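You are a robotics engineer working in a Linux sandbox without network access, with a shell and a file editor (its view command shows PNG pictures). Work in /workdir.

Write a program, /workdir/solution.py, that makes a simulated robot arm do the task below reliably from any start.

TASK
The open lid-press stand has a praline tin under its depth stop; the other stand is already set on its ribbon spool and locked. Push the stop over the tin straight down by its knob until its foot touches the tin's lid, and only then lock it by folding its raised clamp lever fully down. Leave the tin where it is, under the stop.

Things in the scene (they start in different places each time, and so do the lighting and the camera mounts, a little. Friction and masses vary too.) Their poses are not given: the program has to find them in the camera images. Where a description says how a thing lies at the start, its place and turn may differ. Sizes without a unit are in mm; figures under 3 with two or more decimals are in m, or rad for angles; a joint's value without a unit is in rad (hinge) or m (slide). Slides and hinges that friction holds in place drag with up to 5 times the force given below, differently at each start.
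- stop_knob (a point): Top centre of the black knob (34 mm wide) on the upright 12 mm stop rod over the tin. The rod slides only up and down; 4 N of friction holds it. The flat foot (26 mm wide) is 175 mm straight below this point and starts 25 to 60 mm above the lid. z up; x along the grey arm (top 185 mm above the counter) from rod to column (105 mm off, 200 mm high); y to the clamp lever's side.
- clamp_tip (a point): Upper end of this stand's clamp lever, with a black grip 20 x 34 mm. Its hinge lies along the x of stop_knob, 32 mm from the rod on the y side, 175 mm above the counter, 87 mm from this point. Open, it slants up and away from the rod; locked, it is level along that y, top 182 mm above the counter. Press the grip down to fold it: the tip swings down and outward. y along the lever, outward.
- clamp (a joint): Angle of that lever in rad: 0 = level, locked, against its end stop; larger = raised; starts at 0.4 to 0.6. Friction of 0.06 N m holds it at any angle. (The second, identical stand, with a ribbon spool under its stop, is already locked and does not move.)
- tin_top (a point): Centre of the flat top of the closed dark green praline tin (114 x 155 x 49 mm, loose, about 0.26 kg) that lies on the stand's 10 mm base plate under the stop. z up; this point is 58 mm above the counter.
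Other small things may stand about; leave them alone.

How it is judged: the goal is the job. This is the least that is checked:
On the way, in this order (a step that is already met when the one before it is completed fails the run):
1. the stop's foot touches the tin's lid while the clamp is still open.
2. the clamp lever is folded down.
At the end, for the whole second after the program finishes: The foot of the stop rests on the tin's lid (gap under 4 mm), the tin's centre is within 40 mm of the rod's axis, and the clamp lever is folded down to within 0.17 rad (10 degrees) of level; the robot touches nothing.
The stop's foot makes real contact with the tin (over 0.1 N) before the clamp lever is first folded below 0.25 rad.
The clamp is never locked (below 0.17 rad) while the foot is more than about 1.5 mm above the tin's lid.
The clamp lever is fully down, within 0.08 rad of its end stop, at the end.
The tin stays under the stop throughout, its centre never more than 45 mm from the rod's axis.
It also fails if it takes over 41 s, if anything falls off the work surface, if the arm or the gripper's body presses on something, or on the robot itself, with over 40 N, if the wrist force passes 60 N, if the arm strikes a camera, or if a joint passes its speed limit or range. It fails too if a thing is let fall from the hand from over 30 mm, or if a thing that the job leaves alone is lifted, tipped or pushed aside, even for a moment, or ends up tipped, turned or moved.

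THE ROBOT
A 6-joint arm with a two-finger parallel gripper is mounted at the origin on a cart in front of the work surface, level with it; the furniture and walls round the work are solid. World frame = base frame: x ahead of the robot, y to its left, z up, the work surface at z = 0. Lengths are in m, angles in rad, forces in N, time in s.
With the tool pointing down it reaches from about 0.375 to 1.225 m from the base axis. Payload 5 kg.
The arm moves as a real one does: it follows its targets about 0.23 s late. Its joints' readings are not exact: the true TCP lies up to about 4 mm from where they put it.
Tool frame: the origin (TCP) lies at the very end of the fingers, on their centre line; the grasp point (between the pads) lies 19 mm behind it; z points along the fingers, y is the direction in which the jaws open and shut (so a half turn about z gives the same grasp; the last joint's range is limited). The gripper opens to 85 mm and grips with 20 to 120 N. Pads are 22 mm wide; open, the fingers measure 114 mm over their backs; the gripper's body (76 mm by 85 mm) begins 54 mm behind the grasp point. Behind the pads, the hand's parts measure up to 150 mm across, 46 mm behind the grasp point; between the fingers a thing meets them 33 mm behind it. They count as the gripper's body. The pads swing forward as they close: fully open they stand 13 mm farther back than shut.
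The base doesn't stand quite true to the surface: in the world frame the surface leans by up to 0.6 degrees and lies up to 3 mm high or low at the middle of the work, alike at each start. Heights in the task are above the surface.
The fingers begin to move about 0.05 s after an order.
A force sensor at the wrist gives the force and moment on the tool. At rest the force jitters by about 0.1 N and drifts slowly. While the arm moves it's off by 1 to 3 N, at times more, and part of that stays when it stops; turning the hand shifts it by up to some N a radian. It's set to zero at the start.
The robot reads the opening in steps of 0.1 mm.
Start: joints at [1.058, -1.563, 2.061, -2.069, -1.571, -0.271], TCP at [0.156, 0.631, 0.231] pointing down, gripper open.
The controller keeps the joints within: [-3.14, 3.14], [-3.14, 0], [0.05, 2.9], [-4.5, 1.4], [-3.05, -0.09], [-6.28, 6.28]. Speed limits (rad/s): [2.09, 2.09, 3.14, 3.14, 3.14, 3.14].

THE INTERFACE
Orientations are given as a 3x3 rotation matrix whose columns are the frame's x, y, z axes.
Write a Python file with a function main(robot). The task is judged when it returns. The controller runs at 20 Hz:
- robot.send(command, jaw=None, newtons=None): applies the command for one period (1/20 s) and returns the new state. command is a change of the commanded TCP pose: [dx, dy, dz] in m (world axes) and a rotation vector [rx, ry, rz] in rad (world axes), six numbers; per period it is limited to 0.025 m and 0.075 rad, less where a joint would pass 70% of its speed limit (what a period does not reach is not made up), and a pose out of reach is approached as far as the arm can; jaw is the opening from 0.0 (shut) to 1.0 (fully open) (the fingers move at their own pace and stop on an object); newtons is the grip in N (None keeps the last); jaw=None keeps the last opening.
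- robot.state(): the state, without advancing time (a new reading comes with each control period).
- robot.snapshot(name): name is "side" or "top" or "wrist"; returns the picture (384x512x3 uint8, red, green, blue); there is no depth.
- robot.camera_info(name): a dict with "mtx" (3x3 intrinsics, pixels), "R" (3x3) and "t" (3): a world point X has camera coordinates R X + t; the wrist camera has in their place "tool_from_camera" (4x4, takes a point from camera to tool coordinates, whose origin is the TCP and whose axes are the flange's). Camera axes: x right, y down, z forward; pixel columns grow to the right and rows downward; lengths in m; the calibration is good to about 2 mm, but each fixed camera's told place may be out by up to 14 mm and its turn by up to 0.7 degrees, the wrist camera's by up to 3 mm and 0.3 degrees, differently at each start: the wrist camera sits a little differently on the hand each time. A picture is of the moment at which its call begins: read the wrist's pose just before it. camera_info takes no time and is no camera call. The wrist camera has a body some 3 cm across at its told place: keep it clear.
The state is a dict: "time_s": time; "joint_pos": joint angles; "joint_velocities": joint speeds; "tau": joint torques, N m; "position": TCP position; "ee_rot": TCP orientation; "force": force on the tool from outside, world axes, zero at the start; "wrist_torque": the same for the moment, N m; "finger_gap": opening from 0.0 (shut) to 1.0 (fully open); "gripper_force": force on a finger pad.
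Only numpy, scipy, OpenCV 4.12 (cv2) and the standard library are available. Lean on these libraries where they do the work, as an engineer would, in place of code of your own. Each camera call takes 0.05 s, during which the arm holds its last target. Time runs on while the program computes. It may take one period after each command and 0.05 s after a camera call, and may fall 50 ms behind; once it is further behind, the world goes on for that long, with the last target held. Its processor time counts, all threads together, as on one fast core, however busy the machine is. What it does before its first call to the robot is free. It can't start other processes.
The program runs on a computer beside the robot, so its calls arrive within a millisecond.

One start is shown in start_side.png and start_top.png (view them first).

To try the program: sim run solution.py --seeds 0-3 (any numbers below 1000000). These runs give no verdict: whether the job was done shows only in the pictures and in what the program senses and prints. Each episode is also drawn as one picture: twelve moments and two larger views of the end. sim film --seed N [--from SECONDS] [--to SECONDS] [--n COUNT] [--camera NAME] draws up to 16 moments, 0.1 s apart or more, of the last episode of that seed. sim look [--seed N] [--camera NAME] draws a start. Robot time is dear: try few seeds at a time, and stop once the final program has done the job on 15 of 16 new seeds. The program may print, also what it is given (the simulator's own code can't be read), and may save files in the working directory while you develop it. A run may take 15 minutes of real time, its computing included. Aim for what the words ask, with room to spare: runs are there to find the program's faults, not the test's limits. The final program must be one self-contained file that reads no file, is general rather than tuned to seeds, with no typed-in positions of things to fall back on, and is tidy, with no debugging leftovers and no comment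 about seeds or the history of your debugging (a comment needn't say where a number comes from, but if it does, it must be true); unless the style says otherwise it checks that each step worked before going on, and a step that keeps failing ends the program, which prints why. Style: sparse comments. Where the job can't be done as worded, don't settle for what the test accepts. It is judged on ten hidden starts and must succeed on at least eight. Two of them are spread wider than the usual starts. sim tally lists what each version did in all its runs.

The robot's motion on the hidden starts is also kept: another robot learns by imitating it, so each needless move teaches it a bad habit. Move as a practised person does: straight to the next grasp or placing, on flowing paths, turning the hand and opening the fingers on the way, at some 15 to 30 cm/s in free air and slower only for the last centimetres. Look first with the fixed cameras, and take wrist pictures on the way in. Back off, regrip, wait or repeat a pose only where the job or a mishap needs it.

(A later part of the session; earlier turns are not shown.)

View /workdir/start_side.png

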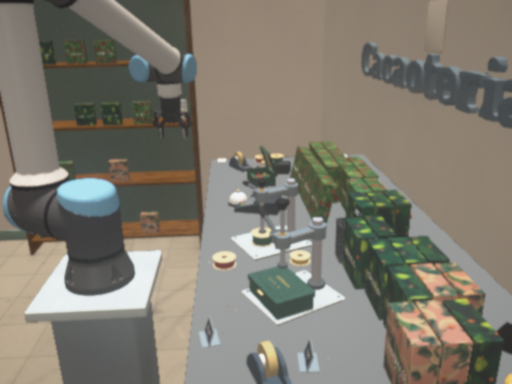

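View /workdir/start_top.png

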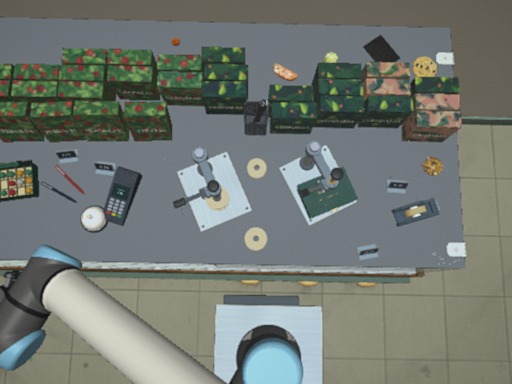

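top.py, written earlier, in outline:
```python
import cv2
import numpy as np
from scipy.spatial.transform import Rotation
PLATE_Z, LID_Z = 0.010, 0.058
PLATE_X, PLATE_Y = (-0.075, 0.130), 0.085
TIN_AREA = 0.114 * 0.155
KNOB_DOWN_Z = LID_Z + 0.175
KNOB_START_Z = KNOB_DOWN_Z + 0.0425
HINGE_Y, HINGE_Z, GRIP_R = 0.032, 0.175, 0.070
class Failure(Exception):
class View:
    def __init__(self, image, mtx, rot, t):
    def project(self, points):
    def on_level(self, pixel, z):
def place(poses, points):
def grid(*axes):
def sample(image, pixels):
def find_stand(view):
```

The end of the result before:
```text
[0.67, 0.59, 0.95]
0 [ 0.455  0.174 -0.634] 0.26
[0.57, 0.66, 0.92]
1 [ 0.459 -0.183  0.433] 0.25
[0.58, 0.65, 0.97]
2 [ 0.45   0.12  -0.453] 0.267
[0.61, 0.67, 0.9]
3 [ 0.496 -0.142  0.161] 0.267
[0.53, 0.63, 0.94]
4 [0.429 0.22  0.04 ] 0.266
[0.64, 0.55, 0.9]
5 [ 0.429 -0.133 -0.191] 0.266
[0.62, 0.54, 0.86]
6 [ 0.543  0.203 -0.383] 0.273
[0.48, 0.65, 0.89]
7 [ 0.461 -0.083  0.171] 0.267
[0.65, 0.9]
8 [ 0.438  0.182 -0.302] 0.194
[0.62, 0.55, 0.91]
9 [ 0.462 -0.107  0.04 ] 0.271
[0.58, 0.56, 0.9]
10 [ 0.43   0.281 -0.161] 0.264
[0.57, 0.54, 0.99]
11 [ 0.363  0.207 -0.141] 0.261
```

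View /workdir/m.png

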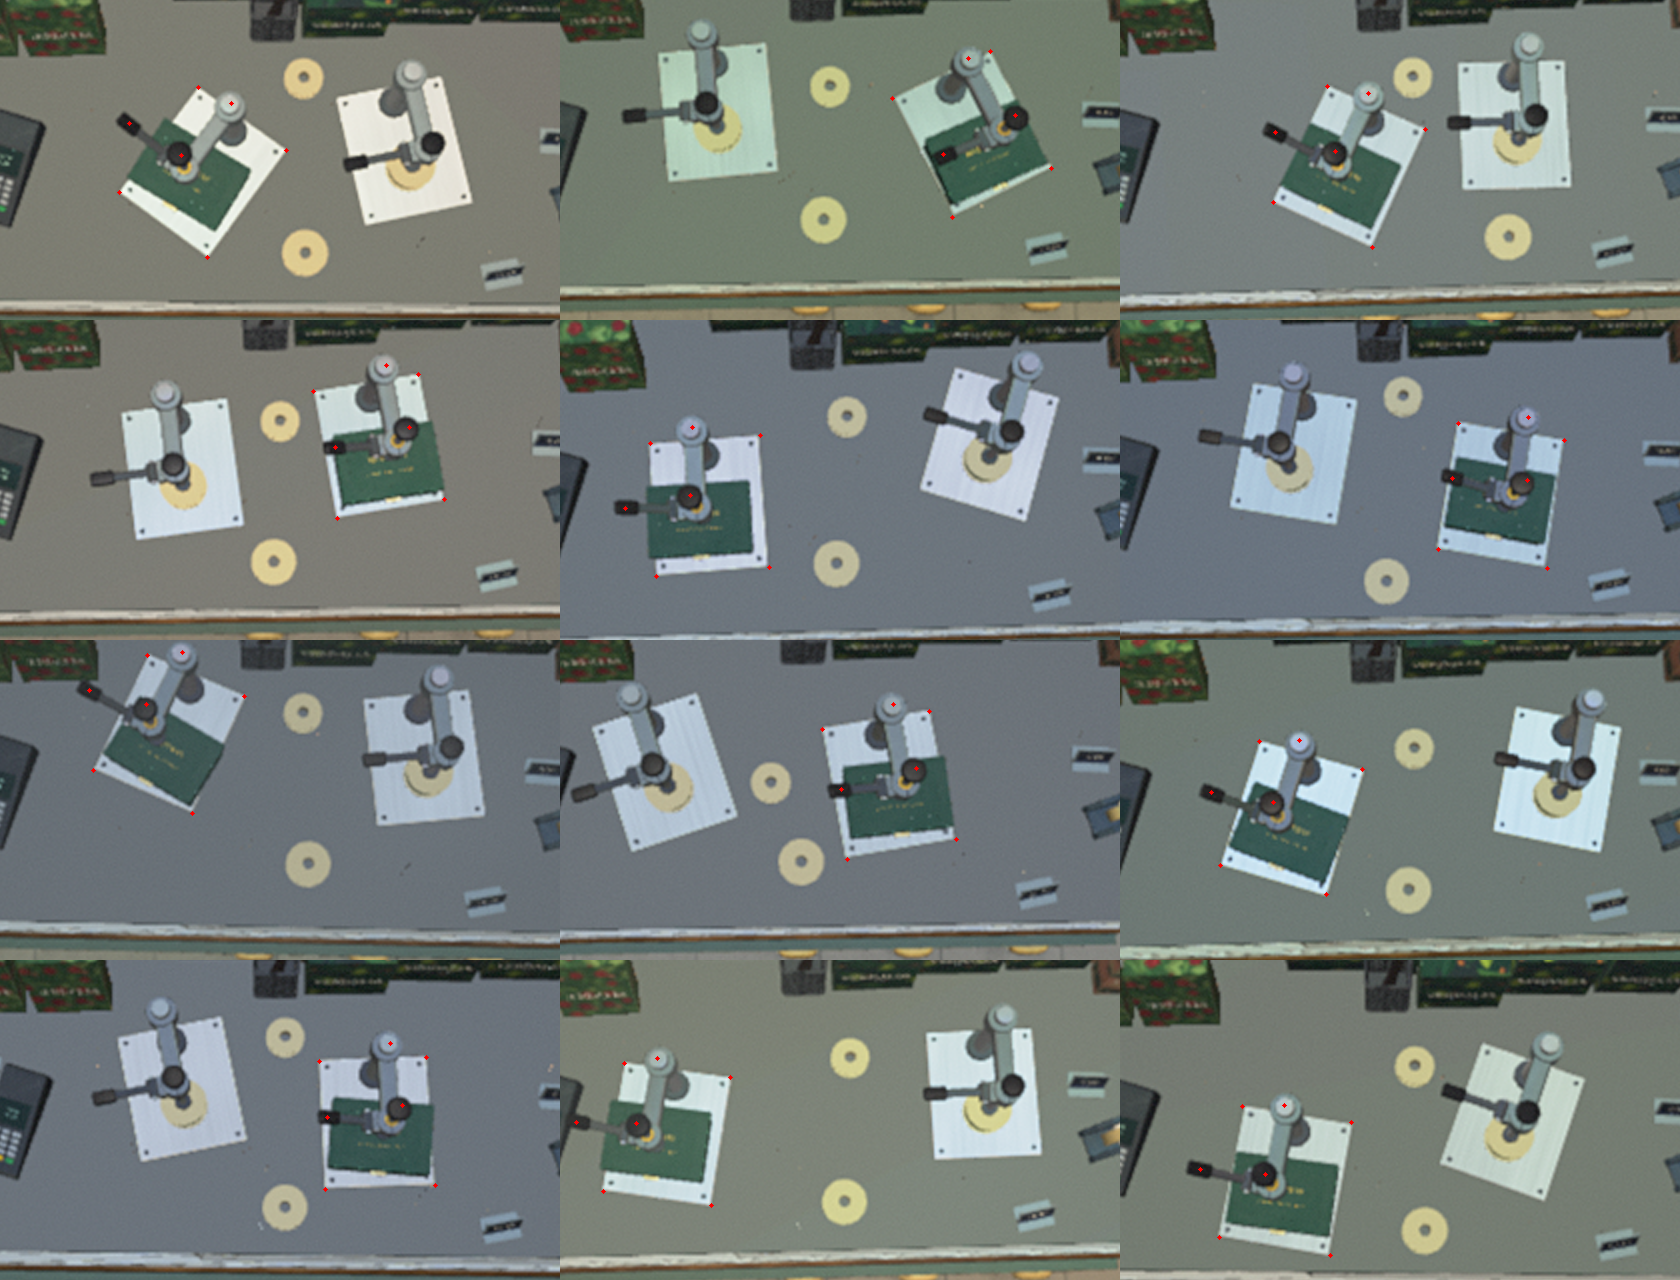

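```bash
cd /workdir; (cat top.py; cat <<'E'
import pickle,time
def main(robot):
    s=robot.state();im=robot.snapshot('top');c=robot.camera_info('top')
    pose=find_stand(View(im,c['mtx'],c['R'],c['t']));print(pose,robot.state()['time_s'])
    p=s['position'].copy();R=Rotation.from_matrix(s['ee_rot'])
    a=pose[2];Rg=Rotation.from_matrix(np.array([[-np.sin(a),np.cos(a),0],[np.cos(a),np.sin(a),0],[0,0,-1]]).T)
    rv=(Rg*R.inv()).as_rotvec()
    p0=np.array([np.hypot(*p[:2]),np.arctan2(p[1],p[0]),p[2]]);p1=np.array([np.hypot(*pose[:2]),np.arctan2(pose[1],pose[0]),0.37])
    N=70;prev=0;shots=[];log=[]
    def shot():
        s=robot.state();shots.append((s,robot.snapshot('wrist')))
    for k in range(1,N+1):
        u=k/N;u=u*u*(3-2*u);q=p0+(p1-p0)*u;q[2]=p0[2]+(p1[2]-p0[2])*(1-(1-u)**3)
        q=np.array([q[0]*np.cos(q[1]),q[0]*np.sin(q[1]),q[2]])
        s=robot.send([*(q-p),*(rv*(u-prev))]);p=q;prev=u;log.append((p,s))
        if k in(45,52,58,64,70):shot()
    for k in range(20):
        s=robot.send(np.zeros(6),jaw=0,newtons=40);log.append((p,s))
    shot()
    for k in range(20):
        d=np.array([0,0,-0.004*(k<10)]);p=p+d
        s=robot.send([*d,0,0,0]);log.append((p,s))
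        if k in(8,19):shot()
    pickle.dump(dict(pose=pose,shots=shots,log=log,info=robot.camera_info('wrist')),open('/workdir/d/w_%d.pkl'%time.time_ns(),'wb'))
E
) > p1.py; sim run p1.py --seeds 0-1;  sim run p1.py --seeds 10; i=0; for f in $(ls d/w_*|sort); do mv $f d/a$i.pkl; i=$((i+1)); done
python3 -c "
import pickle,cv2,numpy as np
np.set_printoptions(precision=4,suppress=True,linewidth=200)
D=[pickle.load(open('d/a%d.pkl'%i,'rb')) for i in range(3)]
cv2.imwrite('m.png',np.hstack([np.vstack([d['shots'][k][1] for k in (1,2,4,5,7)]) for d in D])[...,::-1])
for p,s in D[1]['log'][::3]:print(round(s['time_s'],2),p,s['position']-p,s['force'].round(1),round(s['finger_gap'],2))
"
```

View /workdir/m.png

```text
seed 0: ran (7.37 s, 0.12 s of it while the program computed)
  peaks (forces smoothed over 0.04 s; joint_speed as a share of its limit): {'wrist_N': 0.84, 'joint_speed': 0.22}
  printed:
    [0.67, 0.59, 0.95]
    [ 0.45540508  0.17361115 -0.63449847] 0.1667
seed 1: ran (7.35 s, 0.1 s of it while the program computed)
  peaks (forces smoothed over 0.04 s; joint_speed as a share of its limit): {'wrist_N': 1.48, 'joint_speed': 0.37}
  printed:
    [0.57, 0.66, 0.92]
    [ 0.45867256 -0.18319593  0.43269908] 0.15
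seed 0 drawn, picture: /workdir/pics/film_14_0.png
seed 1 drawn, picture: /workdir/pics/film_14_1.png
2 run
seed 10: ran (7.32 s, 0.07 s of it while the program computed)
  peaks (forces smoothed over 0.04 s; joint_speed as a share of its limit): {'wrist_N': 0.67, 'joint_speed': 0.17}
  printed:
    [0.58, 0.56, 0.9]
    [ 0.42995862  0.28103433 -0.16089969] 0.125
seed 10 drawn, picture: /workdir/pics/film_15_10.png
1 run
0.22 [0.156  0.6309 0.2316] [-0.0003  0.0002 -0.0002] [-0.1  0.1 -0. ] 1.0
0.37 [0.161  0.6282 0.2352] [-0.0048  0.0026 -0.0035] [-0.5  0.3 -0.1] 1.0
0.52 [0.1714 0.6223 0.2427] [-0.0117  0.0065 -0.0084] [-0.3  0.3 -0.7] 1.0
0.67 [0.1865 0.6133 0.2531] [-0.0186  0.011  -0.0131] [-0.6  0.7  0.1] 1.0
0.82 [0.2054 0.6011 0.2657] [-0.0247  0.0157 -0.0168] [-1.6  0.1  0.2] 1.0
0.97 [0.2272 0.5859 0.2796] [-0.0296  0.0204 -0.0193] [-1.3 -0.5 -0.9] 1.0
1.12 [0.251  0.5675 0.2938] [-0.0331  0.0252 -0.0206] [-0.9  1.  -0.1] 1.0
1.27 [0.2759 0.5462 0.3077] [-0.0353  0.0298 -0.0206] [-0.5  0.5 -0.3] 1.0
1.42 [0.301  0.522  0.3207] [-0.0362  0.0342 -0.0197] [-0.5  0.3 -1.1] 1.0
1.57 [0.3255 0.4954 0.3323] [-0.0358  0.0382 -0.0181] [-0.6  0.3  0. ] 1.0
1.72 [0.3488 0.4666 0.3422] [-0.0344  0.0416 -0.0159] [ 0.8  1.7 -0.1] 1.0
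1.87 [0.3702 0.4363 0.3503] [-0.032   0.0442 -0.0134] [ 0.9 -0.1  0.2] 1.0
2.02 [0.3892 0.405  0.3567] [-0.029   0.0461 -0.0108] [ 0.4 -0.1  0.3] 1.0
2.17 [0.4057 0.3734 0.3615] [-0.0254  0.047  -0.0083] [-0.3  0.1 -0.5] 1.0
2.32 [0.4195 0.3421 0.3649] [-0.0215  0.047  -0.0061] [-0.   1.3  1.6] 1.0
2.52 [0.4306 0.3118 0.3672] [-0.0135  0.0365 -0.0032] [ 0.1 -1.  -0.3] 1.0
2.67 [0.4392 0.2831 0.3686] [-0.0124  0.0398 -0.0024] [ 0.4  0.2 -0.3] 1.0
2.82 [0.4454 0.2567 0.3694] [-0.01    0.0396 -0.0015] [ 0.8  0.3 -0.2] 1.0
3.02 [0.4498 0.2331 0.3698] [-0.0061  0.0319 -0.0007] [-0.2 -1.7  1.1] 1.0
3.17 [0.4525 0.2128 0.3699] [-0.0046  0.0309 -0.0004] [-0.  -0.1 -0.8] 1.0
3.37 [0.4541 0.1963 0.37  ] [-0.0024  0.0231 -0.0001] [ 0.3 -1.  -0.1] 1.0
3.52 [0.455 0.184 0.37 ] [-0.0015  0.0201 -0.    ] [ 0.9  0.2 -0.7] 1.0
3.72 [0.4553 0.1763 0.37  ] [-0.0006  0.0122  0.    ] [ 0.3 -0.3 -0.2] 1.0
3.87 [0.4554 0.1736 0.37  ] [-0.0003  0.0069  0.    ] [ 0.8 -0.3 -0.3] 1.0
4.07 [0.4554 0.1736 0.37  ] [-0.      0.0017  0.    ] [ 0.5 -0.1  0.5] 0.86
4.22 [0.4554 0.1736 0.37  ] [-0.      0.0005  0.    ] [ 0.9 -0.   0.2] 0.6
4.37 [0.4554 0.1736 0.37  ] [-0.      0.0002  0.    ] [ 0.6  0.1 -0.3] 0.33
4.52 [0.4554 0.1736 0.37  ] [-0.  0. -0.] [ 0.5 -0.  -0.4] 0.05
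4.67 [0.4554 0.1736 0.37  ] [-0.  0.  0.] [ 0.6 -0.3 -0.3] 0.0
4.82 [0.4554 0.1736 0.37  ] [-0.  0.  0.] [ 0.6  0.  -0.2] 0.0
5.02 [0.4554 0.1736 0.366 ] [0.    0.    0.004] [ 0.5 -0.1  0.1] 0.0
5.17 [0.4554 0.1736 0.354 ] [0.0001 0.     0.0129] [ 0.  -1.2 -0.1] 0.0
5.32 [0.4554 0.1736 0.342 ] [0.0001 0.     0.0163] [ 0.8 -0.3 -0.6] 0.0
5.52 [0.4554 0.1736 0.33  ] [0.0001 0.     0.0138] [-0.  -0.8  0.4] 0.0
5.67 [0.4554 0.1736 0.33  ] [-0.     -0.      0.0055] [ 1.  -0.1  0.2] 0.0
5.82 [0.4554 0.1736 0.33  ] [-0.     -0.      0.0018] [ 0.7 -0.1 -0. ] 0.0
5.97 [0.4554 0.1736 0.33  ] [-0.     -0.      0.0005] [ 0.7 -0.3  0.3] 0.0
```

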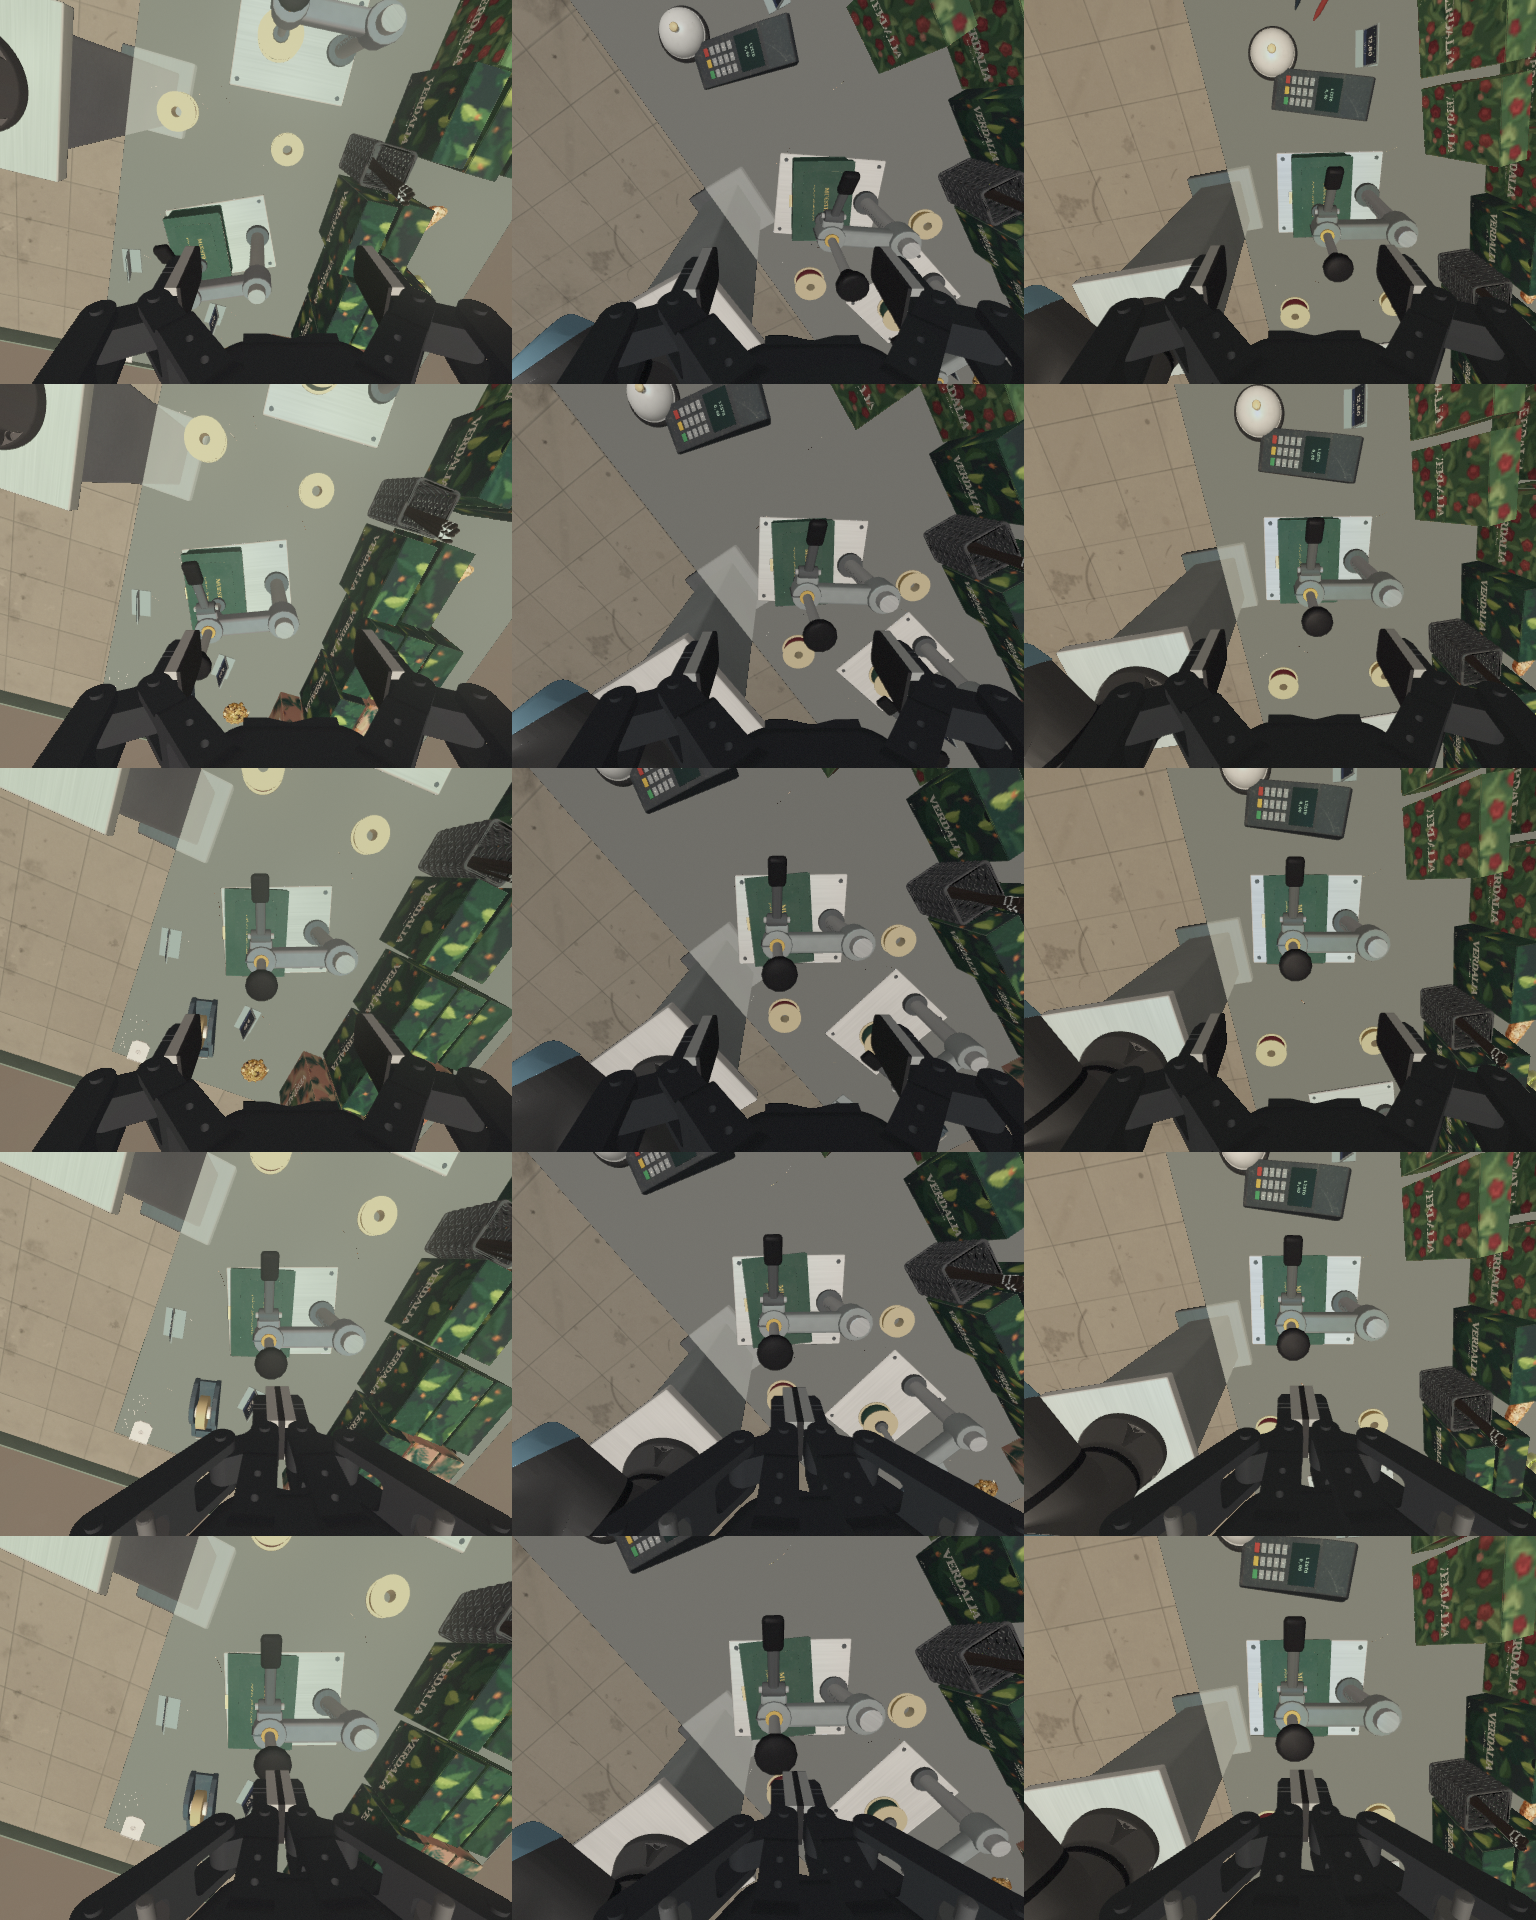

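```bash
cd /workdir; python3 -c "
import pickle,cv2,numpy as np
D=[pickle.load(open('d/a%d.pkl'%i,'rb')) for i in range(3)]
z=lambda im,x,y:cv2.resize(im[y:y+180,x:x+180],None,fx=4.5,fy=4.5,interpolation=cv2.INTER_CUBIC)
m=np.vstack([np.hstack([z(D[0]['shots'][7][1],210,80),z(D[1]['shots'][7][1],205,70)]),np.hstack([z(D[1]['shots'][1][1],250,140),z(D[2]['shots'][7][1],210,70)])])
cv2.imwrite('m.png',(255*(m[...,::-1]/255)**0.7).astype(np.uint8))
"; sim film --seed 0 --from 6 --to 7 --n 2
```

View /workdir/m.png

View /workdir/pics/film_14_0.png

```text
picture: /workdir/pics/part_0_0.png
```

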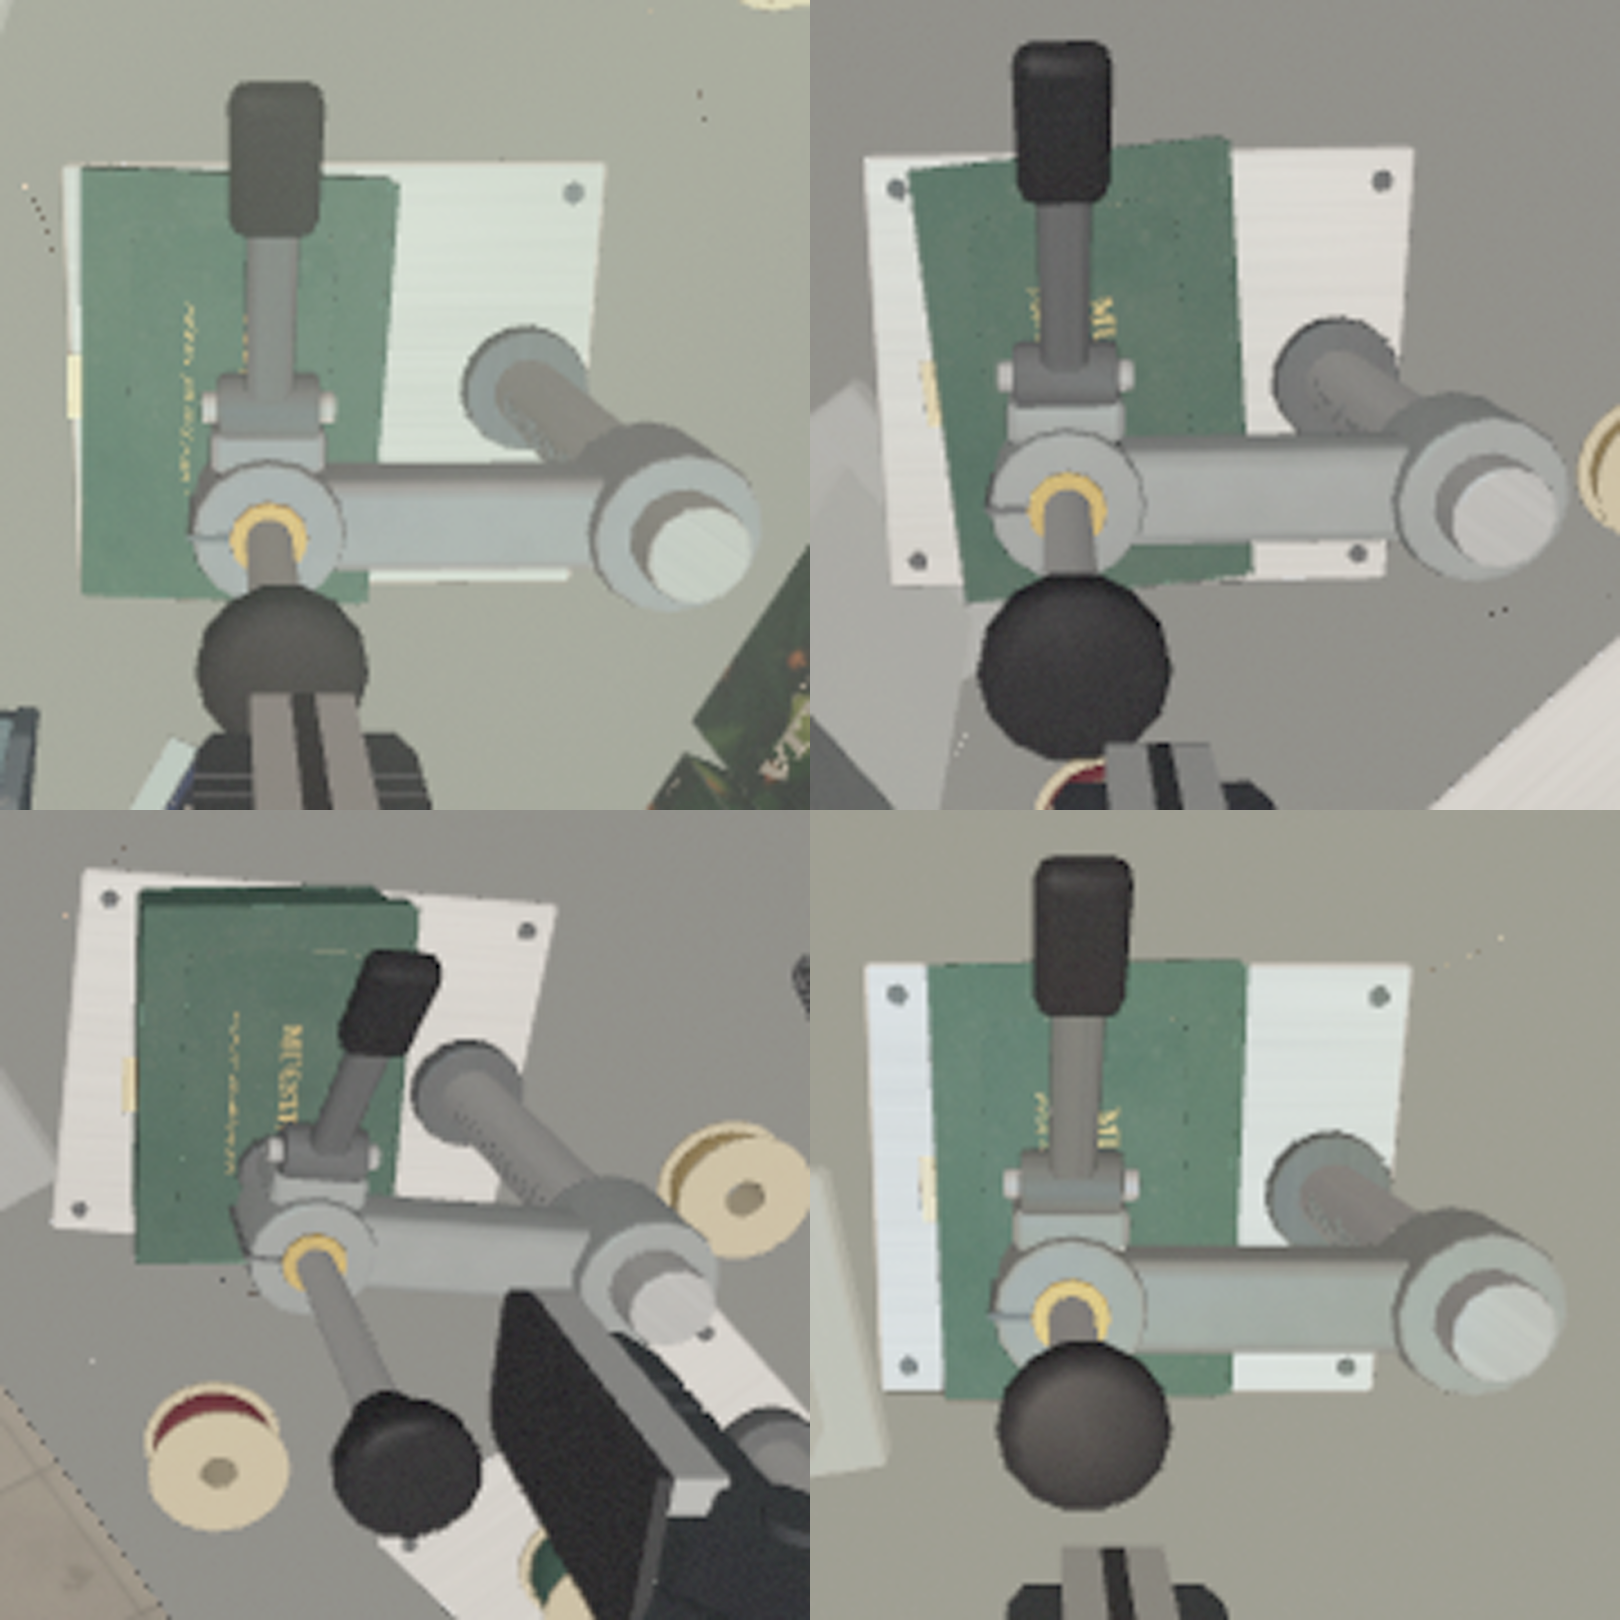

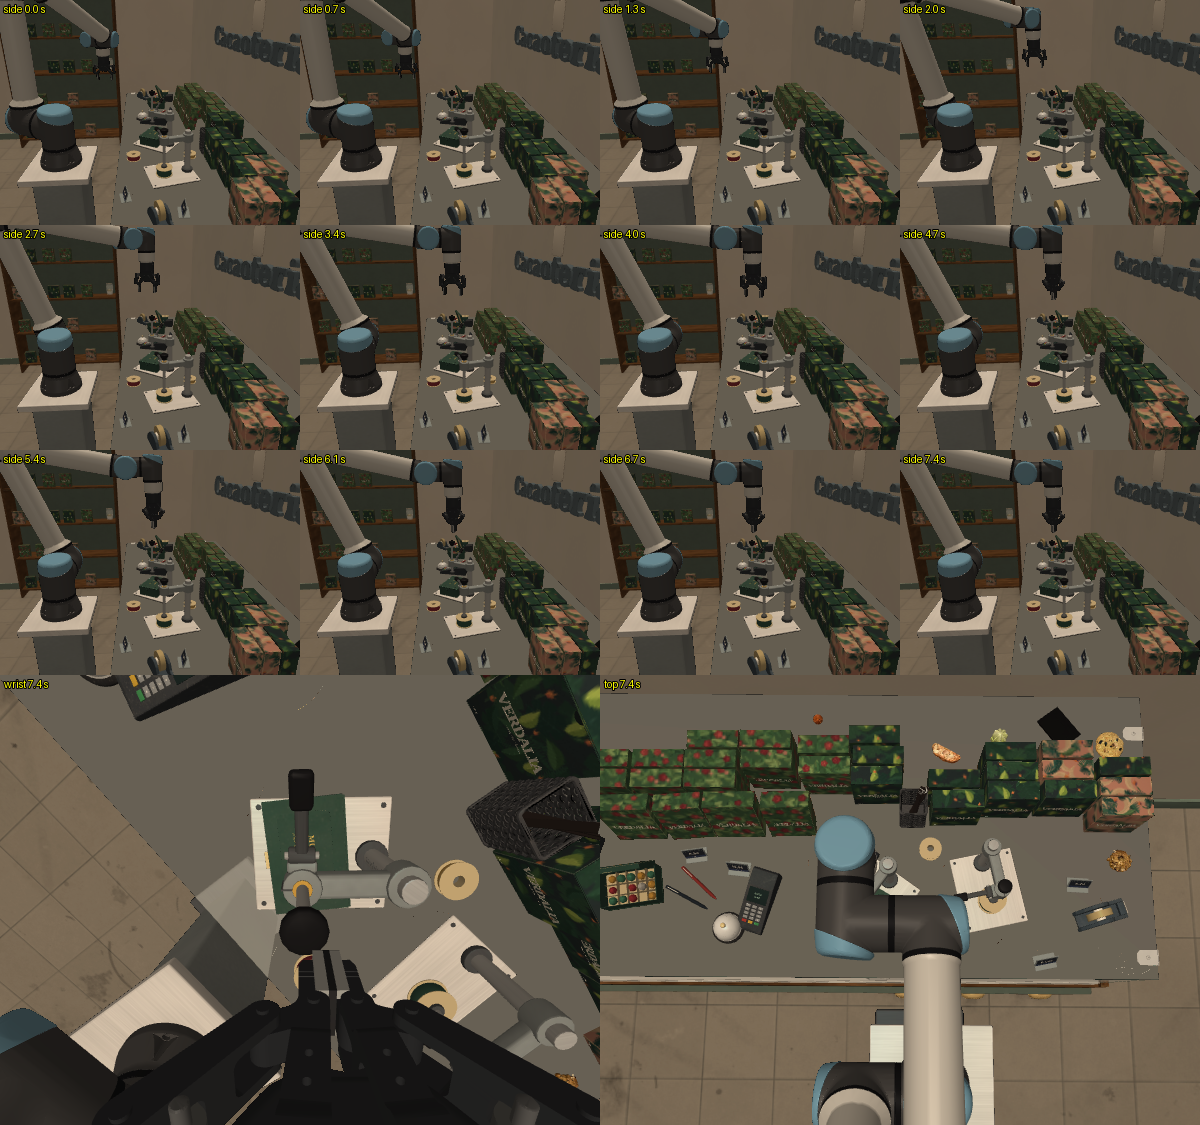

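```bash
cd /workdir; cat > wr.py <<'E'
from top import *
BUSH_Z, COLUMN_X, COLUMN_Z = 0.186, 0.105, 0.200

def arc(x, radius, z, first=0, last=330, n=12):
    a = np.radians(np.linspace(first, last, n))
    return np.c_[x + radius * np.cos(a), radius * np.sin(a), np.full(n, z)]

def on_lever(angle, across, along, above):
    c, s = np.cos(angle), np.sin(angle)
    return np.stack(np.broadcast_arrays(across, HINGE_Y + along * c - above * s, HINGE_Z + along * s + above * c), -1)

def grip_outline(angle, grow):
    across = np.array([-1, -1, -1, 1, 1, 1, -0.4, 0.4, -0.4, 0.4]) * (0.010 + grow)
    along = np.array([-0.6, 0, 0.6, -0.6, 0, 0.6, 1, 1, -1, -1]) * (0.017 + grow)
    return on_lever(angle, across, GRIP_R + along, 0.002)

def fit_stand(view, guess, reach):
    rgb = view.image.astype(np.float32) + 10
    shade = np.log(cv2.GaussianBlur(cv2.cvtColor(rgb, cv2.COLOR_RGB2GRAY), (0, 0), 0.8))
    brass = cv2.GaussianBlur(np.log(rgb[..., 0] / rgb[..., 2]), (0, 0), 0.8)
    heights = KNOB_DOWN_Z + np.linspace(0.015, 0.070, 23)
    angles = np.linspace(0.35, 0.65, 13)

    def contrast(image, poses, high, low, cap):
        high, low = np.asarray(high), np.asarray(low)
        a, b = (sample(image, view.project(place(poses, p.reshape(-1, 3)))) for p in (high, low))
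        return np.tanh((a - b) / cap).reshape(len(poses), *high.shape[:-1]).mean(-1)

    pose = np.asarray(guess, float)
    for step, n, m, skip in ((0.003, int(reach / 0.003), 0.003, 3), (0.0015, 2, 0.002, 2), (0.0005, 2, 0.001, 1)):
        span = np.arange(-n, n + 1) * step
        poses = pose + grid(span, span, np.array([-10, 0, 10]) * step)
        zs, tilts = heights[::skip], angles[::skip]
        bush = contrast(brass, poses, arc(0, 0.008, BUSH_Z, -20, 200), arc(0, 0.0095 + 1.5*m, BUSH_Z, -20, 200), 0.3)
        cap = contrast(shade, poses, arc(COLUMN_X, 0.0125 - m, COLUMN_Z), arc(COLUMN_X, 0.0125 + m, COLUMN_Z), 0.2)
        knob = contrast(shade, poses, [arc(0, 0.017 + m, z - 0.006, -20, 200) for z in zs], [arc(0, 0.017 - m, z - 0.006, -20, 200) for z in zs], 0.5)
        grip = contrast(shade, poses, [grip_outline(a, m) for a in tilts], [grip_outline(a, -m) for a in tilts], 0.5)
        score = (1.5*bush + cap + knob.max(1) + grip.max(1)) / 4.5
        i = score.argmax()
        pose = poses[i]
    return pose, zs[knob[i].argmax()], tilts[grip[i].argmax()], score[i], np.array([bush[i], cap[i], knob[i].max(), grip[i].max()])

def wrist_view(s, im, info):
    T = info['tool_from_camera']
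    rot = (s['ee_rot'] @ T[:3, :3]).T
    return View(im, info['mtx'], rot, -rot @ (s['position'] + s['ee_rot'] @ T[:3, 3]))

def draw(v, r, k=3):
    im=cv2.resize(v.image,None,fx=k,fy=k,interpolation=cv2.INTER_CUBIC)
    P=np.vstack([arc(0,.0095,BUSH_Z),arc(COLUMN_X,.0125,COLUMN_Z),arc(0,.017,r[1]-.006),grip_outline(r[2],0)])
    for q in v.project(place(r[0],P)):
        cv2.circle(im,tuple((q*k+(k-1)/2).round().astype(int)),1,(255,0,0),-1)
    c=(v.project(place(r[0],[[.04,.03,.2]]))[0]*k).astype(int)
    return cv2.getRectSubPix(im,(480,480),(float(c[0]),float(c[1])))
E
cat > t2.py <<'E'
from wr import *
import pickle,time
np.set_printoptions(precision=4,suppress=True,linewidth=200)
o=[]
for i in range(3):
    d=pickle.load(open('d/a%d.pkl'%i,'rb'));row=[]
    for k,(s,im) in enumerate(d['shots']):
        v=wrist_view(s,im,d['info']);t=time.process_time();r=fit_stand(v,d['pose'],0.04);t=time.process_time()-t
        print(i,k,round(np.hypot(*(s['position'][:2]-d['pose'][:2])),3),r[0],np.array(r[1:4]),r[4].round(2),round(t,3))
        if k in(1,2,4,7):row.append(draw(v,r))
    o.append(np.hstack(row))
cv2.imwrite('m.png',np.vstack(o)[...,::-1])
E
python3 t2.py
```

View /workdir/m.png

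```text
0 0 0.342 [ 0.4227 -0.1607  0.4827] [0.258  0.4    0.2318] [0.02 0.53 0.33 0.15] 0.167
0 1 0.214 [ 0.4677 -0.2047  0.4327] [0.2905 0.45   0.2827] [-0.04  0.62  0.19  0.51] 0.075
0 2 0.121 [ 0.4677 -0.2052  0.4327] [0.263  0.45   0.6917] [0.89 0.61 0.57 0.59] 0.072
0 3 0.053 [ 0.4687 -0.2062  0.4427] [0.2655 0.425  0.7562] [0.92 0.64 0.87 0.53] 0.07
0 4 0.012 [ 0.4692 -0.2067  0.4427] [0.263  0.425  0.7454] [0.9  0.64 0.79 0.57] 0.071
0 5 0.0 [ 0.4692 -0.2062  0.4427] [0.263  0.45   0.7493] [0.91 0.63 0.76 0.61] 0.067
0 6 0.0 [ 0.4687 -0.2062  0.4427] [0.2655 0.45   0.7685] [0.93 0.67 0.81 0.59] 0.071
0 7 0.0 [ 0.4687 -0.2062  0.4427] [0.2655 0.45   0.787 ] [0.94 0.69 0.83 0.61] 0.072
1 0 0.2 [ 0.4454  0.1786 -0.6195] [0.288  0.55   0.5013] [0.71 0.43 0.23 0.52] 0.075
1 1 0.124 [ 0.4459  0.1766 -0.6195] [0.288  0.55   0.7182] [0.88 0.43 0.79 0.69] 0.075
1 2 0.07 [ 0.4454  0.1756 -0.6195] [0.288  0.525  0.7946] [0.92 0.63 0.91 0.66] 0.073
1 3 0.031 [ 0.4449  0.1751 -0.6145] [0.288  0.55   0.8241] [0.93 0.66 0.92 0.73] 0.069
1 4 0.007 [ 0.4449  0.1746 -0.6145] [0.2855 0.55   0.8348] [0.93 0.64 0.92 0.8 ] 0.073
1 5 0.0 [ 0.4449  0.1746 -0.6145] [0.288 0.55  0.828] [0.92 0.62 0.91 0.81] 0.075
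1 6 0.0 [ 0.4449  0.1746 -0.6145] [0.2855 0.55   0.8422] [0.94 0.64 0.92 0.82] 0.071
1 7 0.0 [ 0.4449  0.1746 -0.6145] [0.288  0.55   0.8551] [0.95 0.68 0.94 0.81] 0.072
2 0 0.163 [ 0.426   0.2815 -0.1709] [0.268  0.575  0.7015] [0.86 0.54 0.72 0.61] 0.071
2 1 0.101 [ 0.426   0.28   -0.1709] [0.268  0.575  0.7405] [0.88 0.54 0.82 0.65] 0.074
2 2 0.058 [ 0.4265  0.279  -0.1709] [0.268  0.575  0.7745] [0.92 0.53 0.89 0.68] 0.072
2 3 0.025 [ 0.4265  0.2785 -0.1709] [0.268  0.6    0.7824] [0.92 0.57 0.87 0.7 ] 0.07
2 4 0.006 [ 0.4265  0.2775 -0.1659] [0.268  0.6    0.8058] [0.93 0.58 0.87 0.78] 0.071
2 5 0.0 [ 0.4265  0.2775 -0.1659] [0.268  0.6    0.8001] [0.92 0.57 0.85 0.79] 0.071
2 6 0.0 [ 0.4265  0.2775 -0.1659] [0.268  0.6    0.8058] [0.94 0.56 0.87 0.79] 0.072
2 7 0.0 [ 0.4265  0.277  -0.1659] [0.2655 0.6    0.8092] [0.94 0.51 0.9  0.81] 0.068
```

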